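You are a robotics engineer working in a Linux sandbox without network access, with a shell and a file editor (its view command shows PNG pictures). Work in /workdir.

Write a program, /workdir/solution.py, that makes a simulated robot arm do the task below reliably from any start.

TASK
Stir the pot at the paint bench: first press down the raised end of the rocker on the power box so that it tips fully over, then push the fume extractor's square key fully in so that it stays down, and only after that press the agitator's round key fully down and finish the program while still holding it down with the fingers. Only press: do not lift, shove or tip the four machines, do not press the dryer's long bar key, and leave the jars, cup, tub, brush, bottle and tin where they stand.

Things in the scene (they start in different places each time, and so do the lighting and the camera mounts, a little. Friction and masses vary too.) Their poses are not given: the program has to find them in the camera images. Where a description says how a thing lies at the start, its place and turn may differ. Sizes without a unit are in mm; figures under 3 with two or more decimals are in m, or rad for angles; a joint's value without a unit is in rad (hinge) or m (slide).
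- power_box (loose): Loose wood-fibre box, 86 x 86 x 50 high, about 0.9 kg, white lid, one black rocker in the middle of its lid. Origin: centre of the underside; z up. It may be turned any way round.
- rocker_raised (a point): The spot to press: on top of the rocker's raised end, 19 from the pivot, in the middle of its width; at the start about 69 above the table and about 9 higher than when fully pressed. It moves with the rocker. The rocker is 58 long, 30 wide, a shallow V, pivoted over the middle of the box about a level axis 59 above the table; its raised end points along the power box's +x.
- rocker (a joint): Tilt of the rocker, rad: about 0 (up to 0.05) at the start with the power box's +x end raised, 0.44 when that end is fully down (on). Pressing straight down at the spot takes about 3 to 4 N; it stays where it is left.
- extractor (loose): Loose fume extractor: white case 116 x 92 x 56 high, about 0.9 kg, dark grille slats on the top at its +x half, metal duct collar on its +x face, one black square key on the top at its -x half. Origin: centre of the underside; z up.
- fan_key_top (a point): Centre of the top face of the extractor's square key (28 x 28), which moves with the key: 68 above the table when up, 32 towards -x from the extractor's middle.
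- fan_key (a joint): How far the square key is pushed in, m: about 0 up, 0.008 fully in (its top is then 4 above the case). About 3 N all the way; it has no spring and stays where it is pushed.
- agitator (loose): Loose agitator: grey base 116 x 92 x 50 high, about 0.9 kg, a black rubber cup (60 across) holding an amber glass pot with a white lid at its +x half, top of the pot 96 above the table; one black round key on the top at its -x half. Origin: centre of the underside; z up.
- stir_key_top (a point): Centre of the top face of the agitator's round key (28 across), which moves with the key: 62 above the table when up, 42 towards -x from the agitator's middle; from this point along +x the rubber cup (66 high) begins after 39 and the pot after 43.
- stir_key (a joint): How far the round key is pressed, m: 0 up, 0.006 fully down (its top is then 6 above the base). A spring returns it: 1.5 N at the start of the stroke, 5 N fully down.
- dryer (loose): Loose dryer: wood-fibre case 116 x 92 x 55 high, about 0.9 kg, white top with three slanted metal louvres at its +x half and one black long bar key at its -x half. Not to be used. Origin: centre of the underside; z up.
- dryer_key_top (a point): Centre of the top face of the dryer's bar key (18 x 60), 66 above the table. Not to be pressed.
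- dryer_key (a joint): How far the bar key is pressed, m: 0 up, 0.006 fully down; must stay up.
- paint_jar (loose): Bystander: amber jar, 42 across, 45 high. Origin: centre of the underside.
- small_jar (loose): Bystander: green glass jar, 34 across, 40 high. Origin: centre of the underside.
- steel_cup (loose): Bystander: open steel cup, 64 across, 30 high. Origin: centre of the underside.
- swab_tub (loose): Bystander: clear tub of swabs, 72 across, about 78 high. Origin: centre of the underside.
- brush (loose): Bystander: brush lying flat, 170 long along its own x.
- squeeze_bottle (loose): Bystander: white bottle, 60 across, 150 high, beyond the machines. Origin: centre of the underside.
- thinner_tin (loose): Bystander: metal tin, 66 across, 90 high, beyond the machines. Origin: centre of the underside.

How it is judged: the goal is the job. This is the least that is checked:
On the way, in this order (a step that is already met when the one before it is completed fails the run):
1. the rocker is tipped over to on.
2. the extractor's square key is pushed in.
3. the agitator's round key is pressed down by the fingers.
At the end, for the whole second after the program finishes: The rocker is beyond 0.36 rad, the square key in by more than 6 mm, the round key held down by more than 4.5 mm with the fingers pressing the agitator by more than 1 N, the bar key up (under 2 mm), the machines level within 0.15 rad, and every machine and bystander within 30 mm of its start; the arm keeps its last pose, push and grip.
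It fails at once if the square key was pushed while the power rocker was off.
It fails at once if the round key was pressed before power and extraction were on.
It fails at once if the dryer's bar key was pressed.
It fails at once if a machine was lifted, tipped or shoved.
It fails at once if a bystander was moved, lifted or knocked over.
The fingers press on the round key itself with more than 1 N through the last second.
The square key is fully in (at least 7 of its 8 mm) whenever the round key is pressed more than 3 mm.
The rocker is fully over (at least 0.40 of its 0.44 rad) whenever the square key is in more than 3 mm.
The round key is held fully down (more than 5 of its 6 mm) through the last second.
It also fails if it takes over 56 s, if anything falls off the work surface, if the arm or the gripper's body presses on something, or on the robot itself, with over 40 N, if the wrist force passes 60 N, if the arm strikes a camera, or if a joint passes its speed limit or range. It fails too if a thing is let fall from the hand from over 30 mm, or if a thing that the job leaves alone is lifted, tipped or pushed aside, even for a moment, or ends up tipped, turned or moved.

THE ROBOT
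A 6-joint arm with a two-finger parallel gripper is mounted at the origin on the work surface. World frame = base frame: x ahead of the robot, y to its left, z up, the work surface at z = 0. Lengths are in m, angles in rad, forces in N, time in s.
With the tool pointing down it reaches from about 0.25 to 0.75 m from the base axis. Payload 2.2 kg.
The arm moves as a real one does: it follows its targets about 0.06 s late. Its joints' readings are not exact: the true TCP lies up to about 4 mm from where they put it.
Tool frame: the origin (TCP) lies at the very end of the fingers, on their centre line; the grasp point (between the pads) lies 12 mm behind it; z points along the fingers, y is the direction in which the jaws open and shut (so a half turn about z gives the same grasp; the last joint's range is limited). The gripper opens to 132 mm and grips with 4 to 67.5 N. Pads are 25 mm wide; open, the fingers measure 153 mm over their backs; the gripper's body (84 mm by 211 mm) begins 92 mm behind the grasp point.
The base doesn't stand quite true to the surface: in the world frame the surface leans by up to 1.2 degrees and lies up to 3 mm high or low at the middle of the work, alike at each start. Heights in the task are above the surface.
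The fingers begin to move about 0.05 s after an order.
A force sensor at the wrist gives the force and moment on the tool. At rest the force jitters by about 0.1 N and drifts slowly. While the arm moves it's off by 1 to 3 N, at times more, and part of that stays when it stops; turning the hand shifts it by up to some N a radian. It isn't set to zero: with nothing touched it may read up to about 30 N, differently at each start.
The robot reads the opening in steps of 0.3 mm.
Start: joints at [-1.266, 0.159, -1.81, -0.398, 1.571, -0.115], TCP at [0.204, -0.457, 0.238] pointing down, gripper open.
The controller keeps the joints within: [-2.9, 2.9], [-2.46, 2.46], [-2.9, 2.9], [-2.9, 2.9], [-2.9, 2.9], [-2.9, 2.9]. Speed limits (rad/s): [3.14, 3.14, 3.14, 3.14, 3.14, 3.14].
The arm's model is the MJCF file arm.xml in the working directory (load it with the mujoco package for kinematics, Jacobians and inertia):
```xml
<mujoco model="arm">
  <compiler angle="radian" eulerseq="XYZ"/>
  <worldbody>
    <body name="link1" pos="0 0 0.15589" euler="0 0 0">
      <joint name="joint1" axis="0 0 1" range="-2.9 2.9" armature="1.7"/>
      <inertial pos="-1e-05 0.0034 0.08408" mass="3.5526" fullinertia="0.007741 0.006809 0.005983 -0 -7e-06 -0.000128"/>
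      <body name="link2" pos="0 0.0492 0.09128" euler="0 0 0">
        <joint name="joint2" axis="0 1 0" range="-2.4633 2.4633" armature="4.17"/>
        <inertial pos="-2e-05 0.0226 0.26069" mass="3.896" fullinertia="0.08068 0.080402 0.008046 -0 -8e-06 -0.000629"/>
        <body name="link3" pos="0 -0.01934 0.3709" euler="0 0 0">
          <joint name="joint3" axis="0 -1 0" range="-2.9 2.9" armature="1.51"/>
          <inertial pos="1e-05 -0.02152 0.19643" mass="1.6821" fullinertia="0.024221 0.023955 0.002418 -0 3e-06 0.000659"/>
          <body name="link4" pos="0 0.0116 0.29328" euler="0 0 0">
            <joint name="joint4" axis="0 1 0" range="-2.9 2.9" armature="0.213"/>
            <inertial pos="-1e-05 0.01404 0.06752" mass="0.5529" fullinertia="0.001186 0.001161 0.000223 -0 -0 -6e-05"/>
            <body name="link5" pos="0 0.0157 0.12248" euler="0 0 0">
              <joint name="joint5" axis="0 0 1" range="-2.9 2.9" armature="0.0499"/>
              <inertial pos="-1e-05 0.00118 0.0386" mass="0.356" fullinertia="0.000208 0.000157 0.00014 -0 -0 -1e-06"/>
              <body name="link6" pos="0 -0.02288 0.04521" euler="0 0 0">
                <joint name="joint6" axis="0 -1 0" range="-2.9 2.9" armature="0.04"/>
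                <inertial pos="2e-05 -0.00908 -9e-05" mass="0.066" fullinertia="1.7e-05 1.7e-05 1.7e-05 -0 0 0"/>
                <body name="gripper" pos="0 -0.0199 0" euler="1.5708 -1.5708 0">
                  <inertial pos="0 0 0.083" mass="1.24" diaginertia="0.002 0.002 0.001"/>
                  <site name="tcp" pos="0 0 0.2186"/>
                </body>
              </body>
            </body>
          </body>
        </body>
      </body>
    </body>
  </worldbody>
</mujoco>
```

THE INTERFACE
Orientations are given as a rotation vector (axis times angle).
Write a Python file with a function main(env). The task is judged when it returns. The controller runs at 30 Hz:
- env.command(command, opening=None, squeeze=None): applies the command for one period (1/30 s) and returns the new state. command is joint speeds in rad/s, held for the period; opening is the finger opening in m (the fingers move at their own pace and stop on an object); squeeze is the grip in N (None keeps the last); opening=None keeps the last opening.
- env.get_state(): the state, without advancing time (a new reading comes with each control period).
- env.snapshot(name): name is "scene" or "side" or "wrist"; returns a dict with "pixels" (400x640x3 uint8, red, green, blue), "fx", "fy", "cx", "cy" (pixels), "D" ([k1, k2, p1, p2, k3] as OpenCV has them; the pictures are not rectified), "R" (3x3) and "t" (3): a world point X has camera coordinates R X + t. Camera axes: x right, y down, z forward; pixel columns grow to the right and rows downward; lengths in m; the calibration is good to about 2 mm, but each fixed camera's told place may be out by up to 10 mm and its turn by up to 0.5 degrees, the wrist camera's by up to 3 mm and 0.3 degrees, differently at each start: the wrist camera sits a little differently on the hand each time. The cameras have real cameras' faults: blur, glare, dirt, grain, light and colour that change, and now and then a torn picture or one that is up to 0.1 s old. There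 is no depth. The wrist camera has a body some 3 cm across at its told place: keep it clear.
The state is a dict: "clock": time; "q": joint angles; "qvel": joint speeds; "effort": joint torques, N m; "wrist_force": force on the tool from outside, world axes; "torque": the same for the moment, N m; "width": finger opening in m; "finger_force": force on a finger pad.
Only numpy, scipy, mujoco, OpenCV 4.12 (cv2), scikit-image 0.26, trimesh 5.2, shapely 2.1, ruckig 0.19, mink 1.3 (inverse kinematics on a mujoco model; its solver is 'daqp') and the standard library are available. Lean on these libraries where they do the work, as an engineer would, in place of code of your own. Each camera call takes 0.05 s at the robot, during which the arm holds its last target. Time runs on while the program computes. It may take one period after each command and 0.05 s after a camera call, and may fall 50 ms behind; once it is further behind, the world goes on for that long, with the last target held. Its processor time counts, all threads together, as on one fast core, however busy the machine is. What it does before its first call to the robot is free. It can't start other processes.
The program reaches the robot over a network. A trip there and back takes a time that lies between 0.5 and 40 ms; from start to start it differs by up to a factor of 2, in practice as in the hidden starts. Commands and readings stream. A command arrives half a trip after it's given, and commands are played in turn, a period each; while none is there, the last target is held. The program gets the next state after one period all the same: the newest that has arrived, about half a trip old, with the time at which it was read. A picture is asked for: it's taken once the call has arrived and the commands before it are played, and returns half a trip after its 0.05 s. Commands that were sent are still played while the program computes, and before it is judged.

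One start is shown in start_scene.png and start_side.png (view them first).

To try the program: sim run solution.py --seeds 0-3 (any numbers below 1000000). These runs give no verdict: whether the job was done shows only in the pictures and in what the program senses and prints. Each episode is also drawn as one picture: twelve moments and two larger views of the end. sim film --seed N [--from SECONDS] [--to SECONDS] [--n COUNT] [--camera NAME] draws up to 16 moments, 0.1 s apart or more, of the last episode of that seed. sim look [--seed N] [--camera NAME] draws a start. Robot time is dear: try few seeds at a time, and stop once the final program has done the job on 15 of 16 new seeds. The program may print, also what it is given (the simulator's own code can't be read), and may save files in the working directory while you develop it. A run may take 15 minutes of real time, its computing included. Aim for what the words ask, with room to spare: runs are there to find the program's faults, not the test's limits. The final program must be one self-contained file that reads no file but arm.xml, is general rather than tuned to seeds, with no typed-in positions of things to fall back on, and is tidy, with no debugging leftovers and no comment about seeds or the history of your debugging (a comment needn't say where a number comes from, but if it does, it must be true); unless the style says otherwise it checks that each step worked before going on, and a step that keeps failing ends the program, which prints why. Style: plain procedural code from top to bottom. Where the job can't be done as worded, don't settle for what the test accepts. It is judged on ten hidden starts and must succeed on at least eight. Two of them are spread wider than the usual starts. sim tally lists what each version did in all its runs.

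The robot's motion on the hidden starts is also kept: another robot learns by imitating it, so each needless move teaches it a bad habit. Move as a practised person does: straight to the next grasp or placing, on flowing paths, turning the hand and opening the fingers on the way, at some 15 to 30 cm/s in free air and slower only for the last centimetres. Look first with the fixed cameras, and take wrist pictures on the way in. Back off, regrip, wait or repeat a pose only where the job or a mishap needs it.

View /workdir/start_scene.png

View /workdir/start_side.png

```bash
cd /workdir; ls -la; cat arm.xml; sim --help; sim run --help; sim look --help; sim film --help; nproc
```

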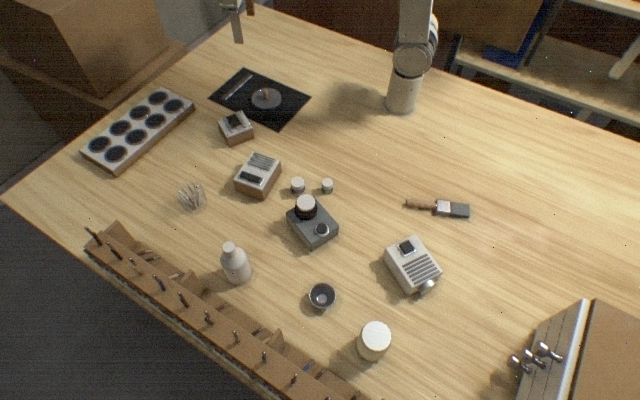

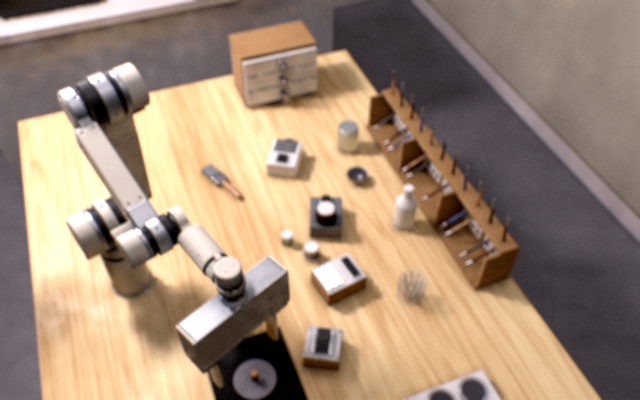

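```text
total 812
drwxr-xr-x  3 agent agent   4096 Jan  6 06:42 .
drwxr-xr-x 23 root  root    4096 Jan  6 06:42 ..
-rw-r--r--  1 agent agent   2059 Jan  1  1970 arm.xml
drwxr-xr-x  2 agent agent   4096 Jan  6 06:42 pics
-rw-r--r--  1 agent agent 428244 Jan  1  1970 start_scene.png
-rw-r--r--  1 agent agent 384031 Jan  1  1970 start_side.png
<mujoco model="arm">
  <compiler angle="radian" eulerseq="XYZ"/>
  <worldbody>
    <body name="link1" pos="0 0 0.15589" euler="0 0 0">
      <joint name="joint1" axis="0 0 1" range="-2.9 2.9" armature="1.7"/>
      <inertial pos="-1e-05 0.0034 0.08408" mass="3.5526" fullinertia="0.007741 0.006809 0.005983 -0 -7e-06 -0.000128"/>
      <body name="link2" pos="0 0.0492 0.09128" euler="0 0 0">
        <joint name="joint2" axis="0 1 0" range="-2.4633 2.4633" armature="4.17"/>
        <inertial pos="-2e-05 0.0226 0.26069" mass="3.896" fullinertia="0.08068 0.080402 0.008046 -0 -8e-06 -0.000629"/>
        <body name="link3" pos="0 -0.01934 0.3709" euler="0 0 0">
          <joint name="joint3" axis="0 -1 0" range="-2.9 2.9" armature="1.51"/>
          <inertial pos="1e-05 -0.02152 0.19643" mass="1.6821" fullinertia="0.024221 0.023955 0.002418 -0 3e-06 0.000659"/>
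          <body name="link4" pos="0 0.0116 0.29328" euler="0 0 0">
            <joint name="joint4" axis="0 1 0" range="-2.9 2.9" armature="0.213"/>
            <inertial pos="-1e-05 0.01404 0.06752" mass="0.5529" fullinertia="0.001186 0.001161 0.000223 -0 -0 -6e-05"/>
            <body name="link5" pos="0 0.0157 0.12248" euler="0 0 0">
              <joint name="joint5" axis="0 0 1" range="-2.9 2.9" armature="0.0499"/>
              <inertial pos="-1e-05 0.00118 0.0386" mass="0.356" fullinertia="0.000208 0.000157 0.00014 -0 -0 -1e-06"/>
              <body name="link6" pos="0 -0.02288 0.04521" euler="0 0 0">
                <joint name="joint6" axis="0 -1 0" range="-2.9 2.9" armature="0.04"/>
                <inertial pos="2e-05 -0.00908 -9e-05" mass="0.066" fullinertia="1.7e-05 1.7e-05 1.7e-05 -0 0 0"/>
                <body name="gripper" pos="0 -0.0199 0" euler="1.5708 -1.5708 0">
                  <inertial pos="0 0 0.083" mass="1.24" diaginertia="0.002 0.002 0.001"/>
                  <site name="tcp" pos="0 0 0.2186"/>
                </body>
              </body>
            </body>
          </body>
        </body>
      </body>
    </body>
  </worldbody>
</mujoco>usage: sim [-h] {run,look,film,tally} ...

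positional arguments:
  {run,look,film,tally}

options:
  -h, --help            show this help message and exit
usage: sim run [-h] [--seeds SEEDS] [--film] program

positional arguments:
  program

options:
  -h, --help     show this help message and exit
  --seeds SEEDS
  --film
usage: sim look [-h] [--seed SEED] [--camera CAMERA]

options:
  -h, --help       show this help message and exit
  --seed SEED
  --camera CAMERA
usage: sim film [-h] [--seed SEED] [--from START] [--to STOP] [--n N]
                [--camera CAMERA]

options:
  -h, --help       show this help message and exit
  --seed SEED
  --from START
  --to STOP
  --n N
  --camera CAMERA
4
```

```bash
cd /workdir; mkdir -p data; cat > cap.py <<'E'
import numpy as np, pickle, time, os
def main(env):
    s=env.get_state(); print(s)
    out={'state':s}
    for n in ['scene','side','wrist']:
        out[n]=[env.snapshot(n) for _ in range(3)]
        p=out[n][0]
        print(n,{k:np.round(v,4).tolist() for k,v in p.items() if k!='pixels'}, -np.array(p['R']).T@p['t'])
    print(env.get_state()['clock'])
    pickle.dump(out,open('data/cap_%d.pkl'%len(os.listdir('data')),'wb'))
E
time sim run cap.py --seeds 0-1; ls data pics; for s in 2 3 4 5; do sim look --seed $s; done; sim tally
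```

```text
seed 0: ran (1.78 s)
  peaks (forces smoothed over 0.04 s; joint_speed as a share of its limit): {'wrist_N': 0.19, 'joint_speed': 0.0}
  printed:
    {'clock': 0.0, 'q': array([-1.26561431,  0.15947281, -1.81059307, -0.39712538,  1.57079521,
           -0.11460464]), 'qvel': array([ 4.49123283e-04, -2.21798798e-04, -9.07874943e-04, -8.35641604e-04,
           -6.90265212e-04, -3.85949310e-05]), 'effort': array([ 1.66284366e-01, -1.59600245e+01,  1.63145359e+01, -2.96742756e+00,
            7.77761983e-03,  3.21420749e-03]), 'wrist_force': array([  7.63731912,  14.9939309 , -25.13492774]), 'torque': array([ 0.47159541, -0.02324749,  0.13073661]), 'finger_force': 0.0, 'width': 0.132276}
    scene {'fx': 381.24, 'fy': 380.86, 'cx': 312.84, 'cy': 198.35, 'D': [0.0, 0.0, 0.0, 0.0, 0.0], 'R': [[-0.5658, 0.8245, -0.0006], [0.7027, 0.4819, -0.5234], [-0.4313, -0.2966, -0.8521]], 't': [0.3007, -0.331, 1.2904]} [0.95918229 0.2942889  0.92647458]
    side {'fx': 609.3, 'fy': 609.3, 'cx': 317.0, 'cy': 209.9, 'D': [0.0073, 0.0, 0.0, 0.0, 0.0], 'R': [[0.9325, -0.3612, 0.0049], [-0.269, -0.7033, -0.658], [0.2411, 0.6123, -0.753]], 't': [-0.5058, 0.1736, 1.6262]} [ 0.12629979 -1.05627586  1.34118401]
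    wrist {'fx': 360.3333, 'fy': 360.1667, 'cx': 320.3333, 'cy': 199.8333, 'D': [-0.028, 0.0185, 0.0, 0.0, 0.0], 'R': [[-0.9129, -0.4082, -0.0007], [-0.3972, 0.8878, 0.2325], [-0.0943, 0.2125, -0.9726]], 't': [0.0178, 0.4542, 0.557]} [ 0.24919753 -0.51432489  0.43617999]
    0.4833
seed 1: ran (1.79 s)
  peaks (forces smoothed over 0.04 s; joint_speed as a share of its limit): {'wrist_N': 0.19, 'joint_speed': 0.0}
  printed:
    {'clock': 0.0, 'q': array([-1.26561204,  0.15947489, -1.81059624, -0.39712764,  1.57079585,
           -0.11459864]), 'qvel': array([-0.00016549,  0.00021146, -0.00077679, -0.00050273,  0.00102001,
            0.00073691]), 'effort': array([ 1.67998215e-01, -1.59703881e+01,  1.63184474e+01, -2.96625387e+00,
            1.65110114e-02,  7.41266807e-03]), 'wrist_force': array([  2.31987218, -14.06955865,  -6.47532128]), 'torque': array([0.04545961, 0.0098964 , 0.01298215]), 'finger_force': 0.0, 'width': 0.132276}
    scene {'fx': 381.24, 'fy': 380.86, 'cx': 312.84, 'cy': 198.35, 'D': [0.0, 0.0, 0.0, 0.0, 0.0], 'R': [[-0.5221, 0.8529, -0.005], [0.7279, 0.4425, -0.5238], [-0.4446, -0.2771, -0.8518]], 't': [0.2743, -0.359, 1.2576]} [0.96360962 0.27342303 0.88456214]
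    side {'fx': 609.3, 'fy': 609.3, 'cx': 317.0, 'cy': 209.9, 'D': [0.0073, 0.0, 0.0, 0.0, 0.0], 'R': [[0.9213, -0.3886, -0.0162], [-0.3049, -0.6956, -0.6505], [0.2415, 0.6042, -0.7593]], 't': [-0.4991, 0.1955, 1.6288]} [ 0.12601204 -1.04214447  1.35587689]
    wrist {'fx': 360.3333, 'fy': 360.1667, 'cx': 320.3333, 'cy': 199.8333, 'D': [-0.028, 0.0185, 0.0, 0.0, 0.0], 'R': [[-0.9129, -0.4082, -0.0007], [-0.3972, 0.8878, 0.2325], [-0.0943, 0.2125, -0.9726]], 't': [0.0178, 0.4542, 0.557]} [ 0.24919706 -0.51432507  0.43617698]
    0.4917
2 run
data:
cap_0.pkl
cap_1.pkl

pics:
picture: /workdir/pics/look_1.png
picture: /workdir/pics/look_2.png
picture: /workdir/pics/look_3.png
picture: /workdir/pics/look_4.png
version 1, cap.py: 2 runs, on seeds 0-1; peak wrist force 0 N, highest fall 0 mm, largest shift of a thing to be left alone 0 mm
The program as it stands hasn't run.

real	0m13.731s
user	0m0.033s
sys	0m0.007s
```

```bash
cd /workdir; python -c "
import cv2,numpy as np,pickle
ims=[cv2.imread(f'pics/look_{i}.png') for i in range(1,5)];print([i.shape for i in ims])
cv2.imwrite('v.png',np.vstack([np.hstack(ims[:2]),np.hstack(ims[2:])]))
r=[]
for i in range(2):
  d=pickle.load(open(f'data/cap_{i}.pkl','rb'))
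  r.append(np.hstack([d[n][0]['pixels'][...,::-1] for n in ['scene','side','wrist']]))
cv2.imwrite('v2.png',np.vstack(r))
"
```

View /workdir/v.png

View /workdir/v2.png

```text
[(400, 640, 3), (400, 640, 3), (400, 640, 3), (400, 640, 3)]
```

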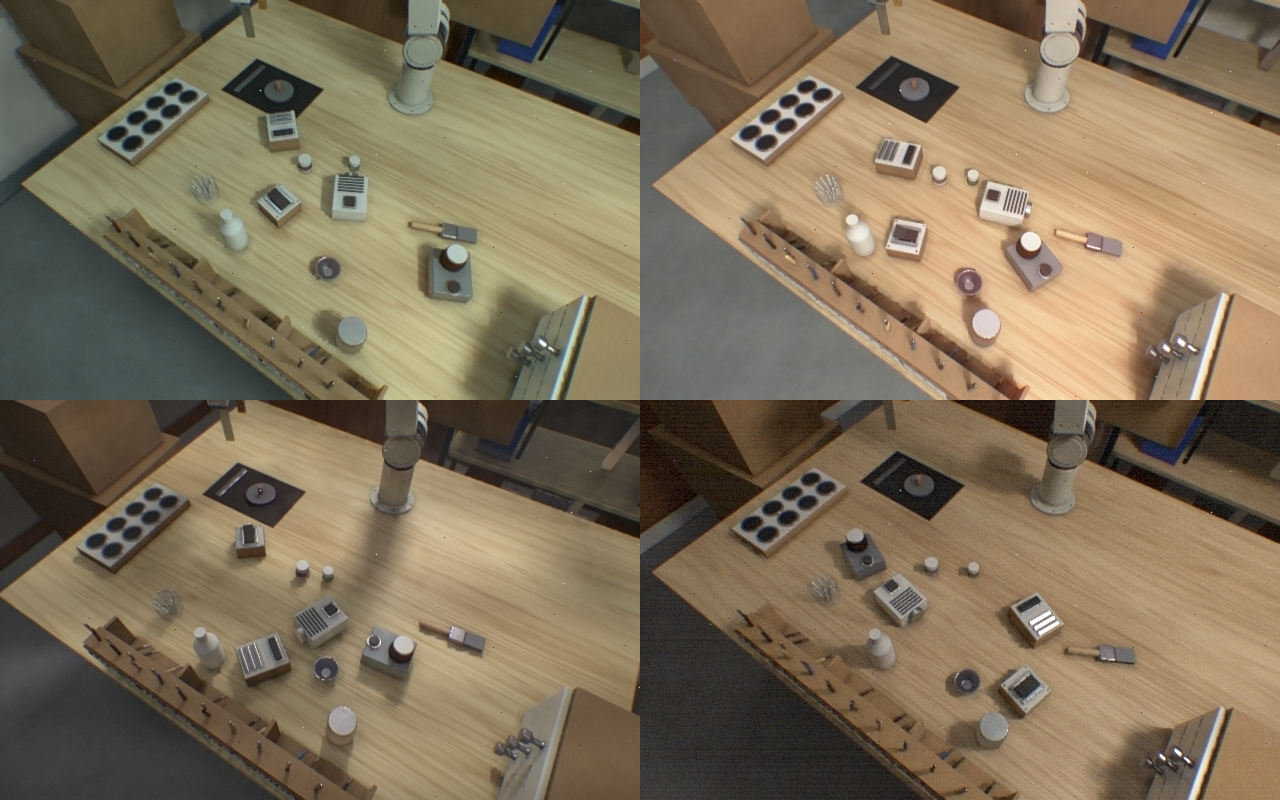

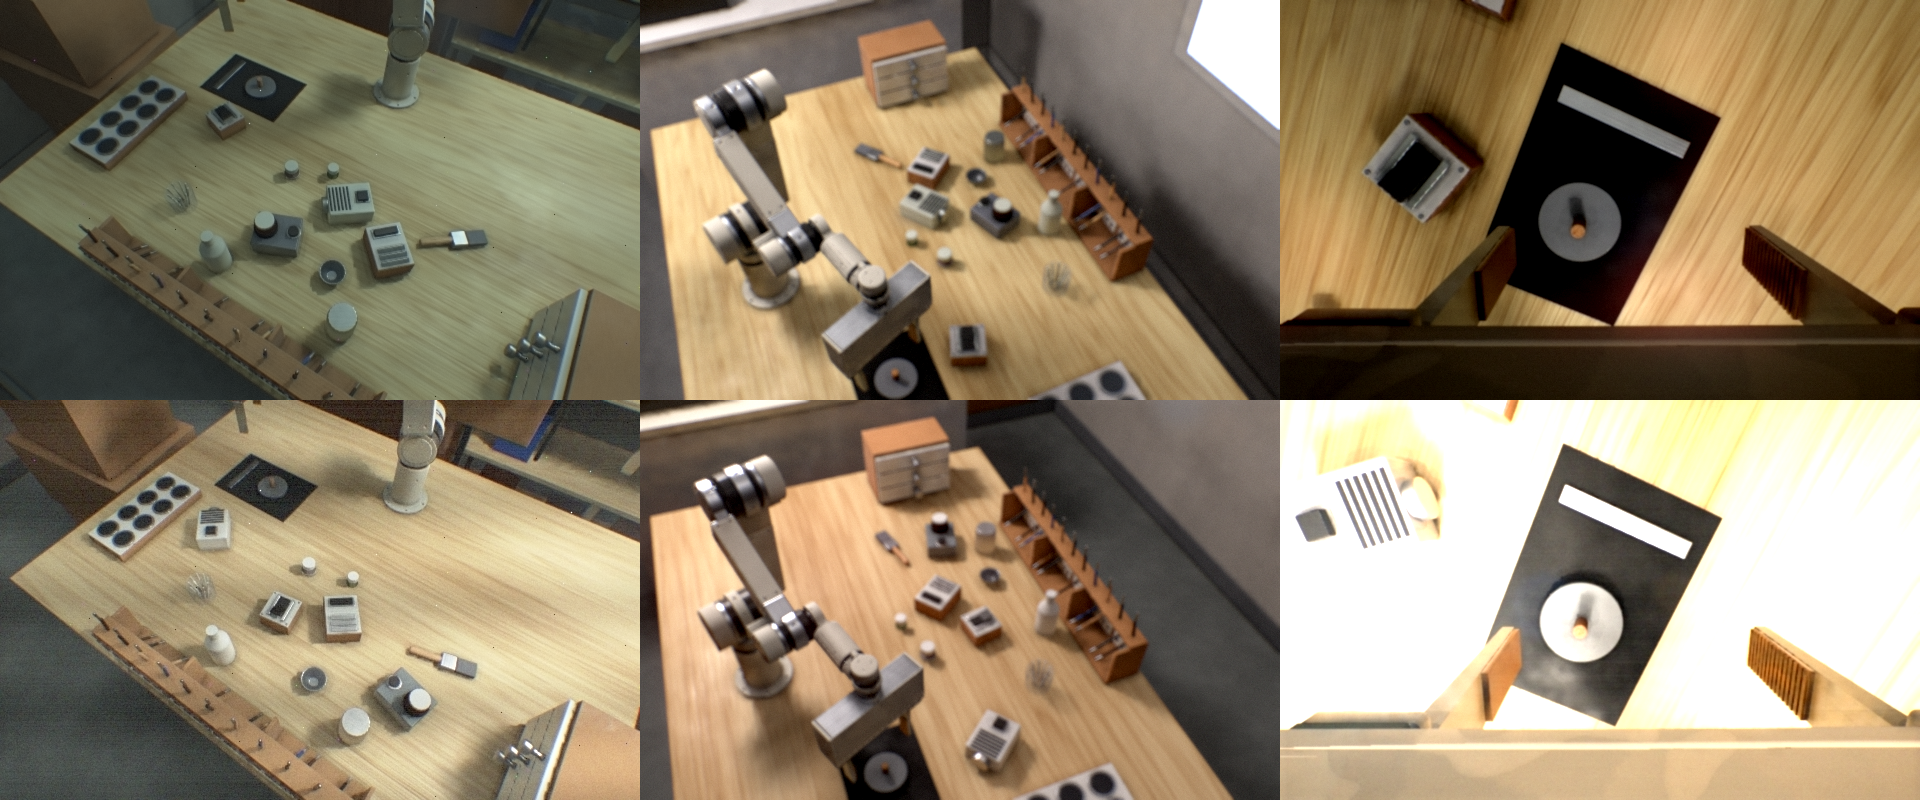

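```bash
cd /workdir; cat > t.py <<'E'
import cv2,numpy as np,pickle
def back(p,uv,z):
    R=np.array(p['R']);c=-R.T@p['t'];d=R.T@np.array([(uv[0]-p['cx'])/p['fx'],(uv[1]-p['cy'])/p['fy'],1]);return c+d*(z-c[2])/d[2]
d=pickle.load(open('data/cap_0.pkl','rb'))
for uv in [(225,114),(349,197),(276,230),(388,245),(212,235)]: print(back(d['scene'][0],uv,.055 if uv[0]!=212 else .15))
r=[]
for i in range(2):
  d=pickle.load(open(f'data/cap_{i}.pkl','rb'))
  a=np.mean([p['pixels'] for p in d['scene']],0).astype('uint8')[90:350,170:470,::-1]
  b=np.mean([p['pixels'] for p in d['side']],0).astype('uint8')[110:370,200:460,::-1]
  r.append(cv2.resize(np.hstack([a,b]),None,fx=3,fy=3,interpolation=cv2.INTER_CUBIC))
cv2.imwrite('v.png',np.vstack(r))
E
python t.py
```

View /workdir/v.png

```text
[ 0.41541942 -0.37206648  0.055     ]
[0.47913114 0.08047872 0.055     ]
[ 0.65433029 -0.02578821  0.055     ]
[0.54895273 0.2238648  0.055     ]
[ 0.77084038 -0.10174926  0.15      ]
```

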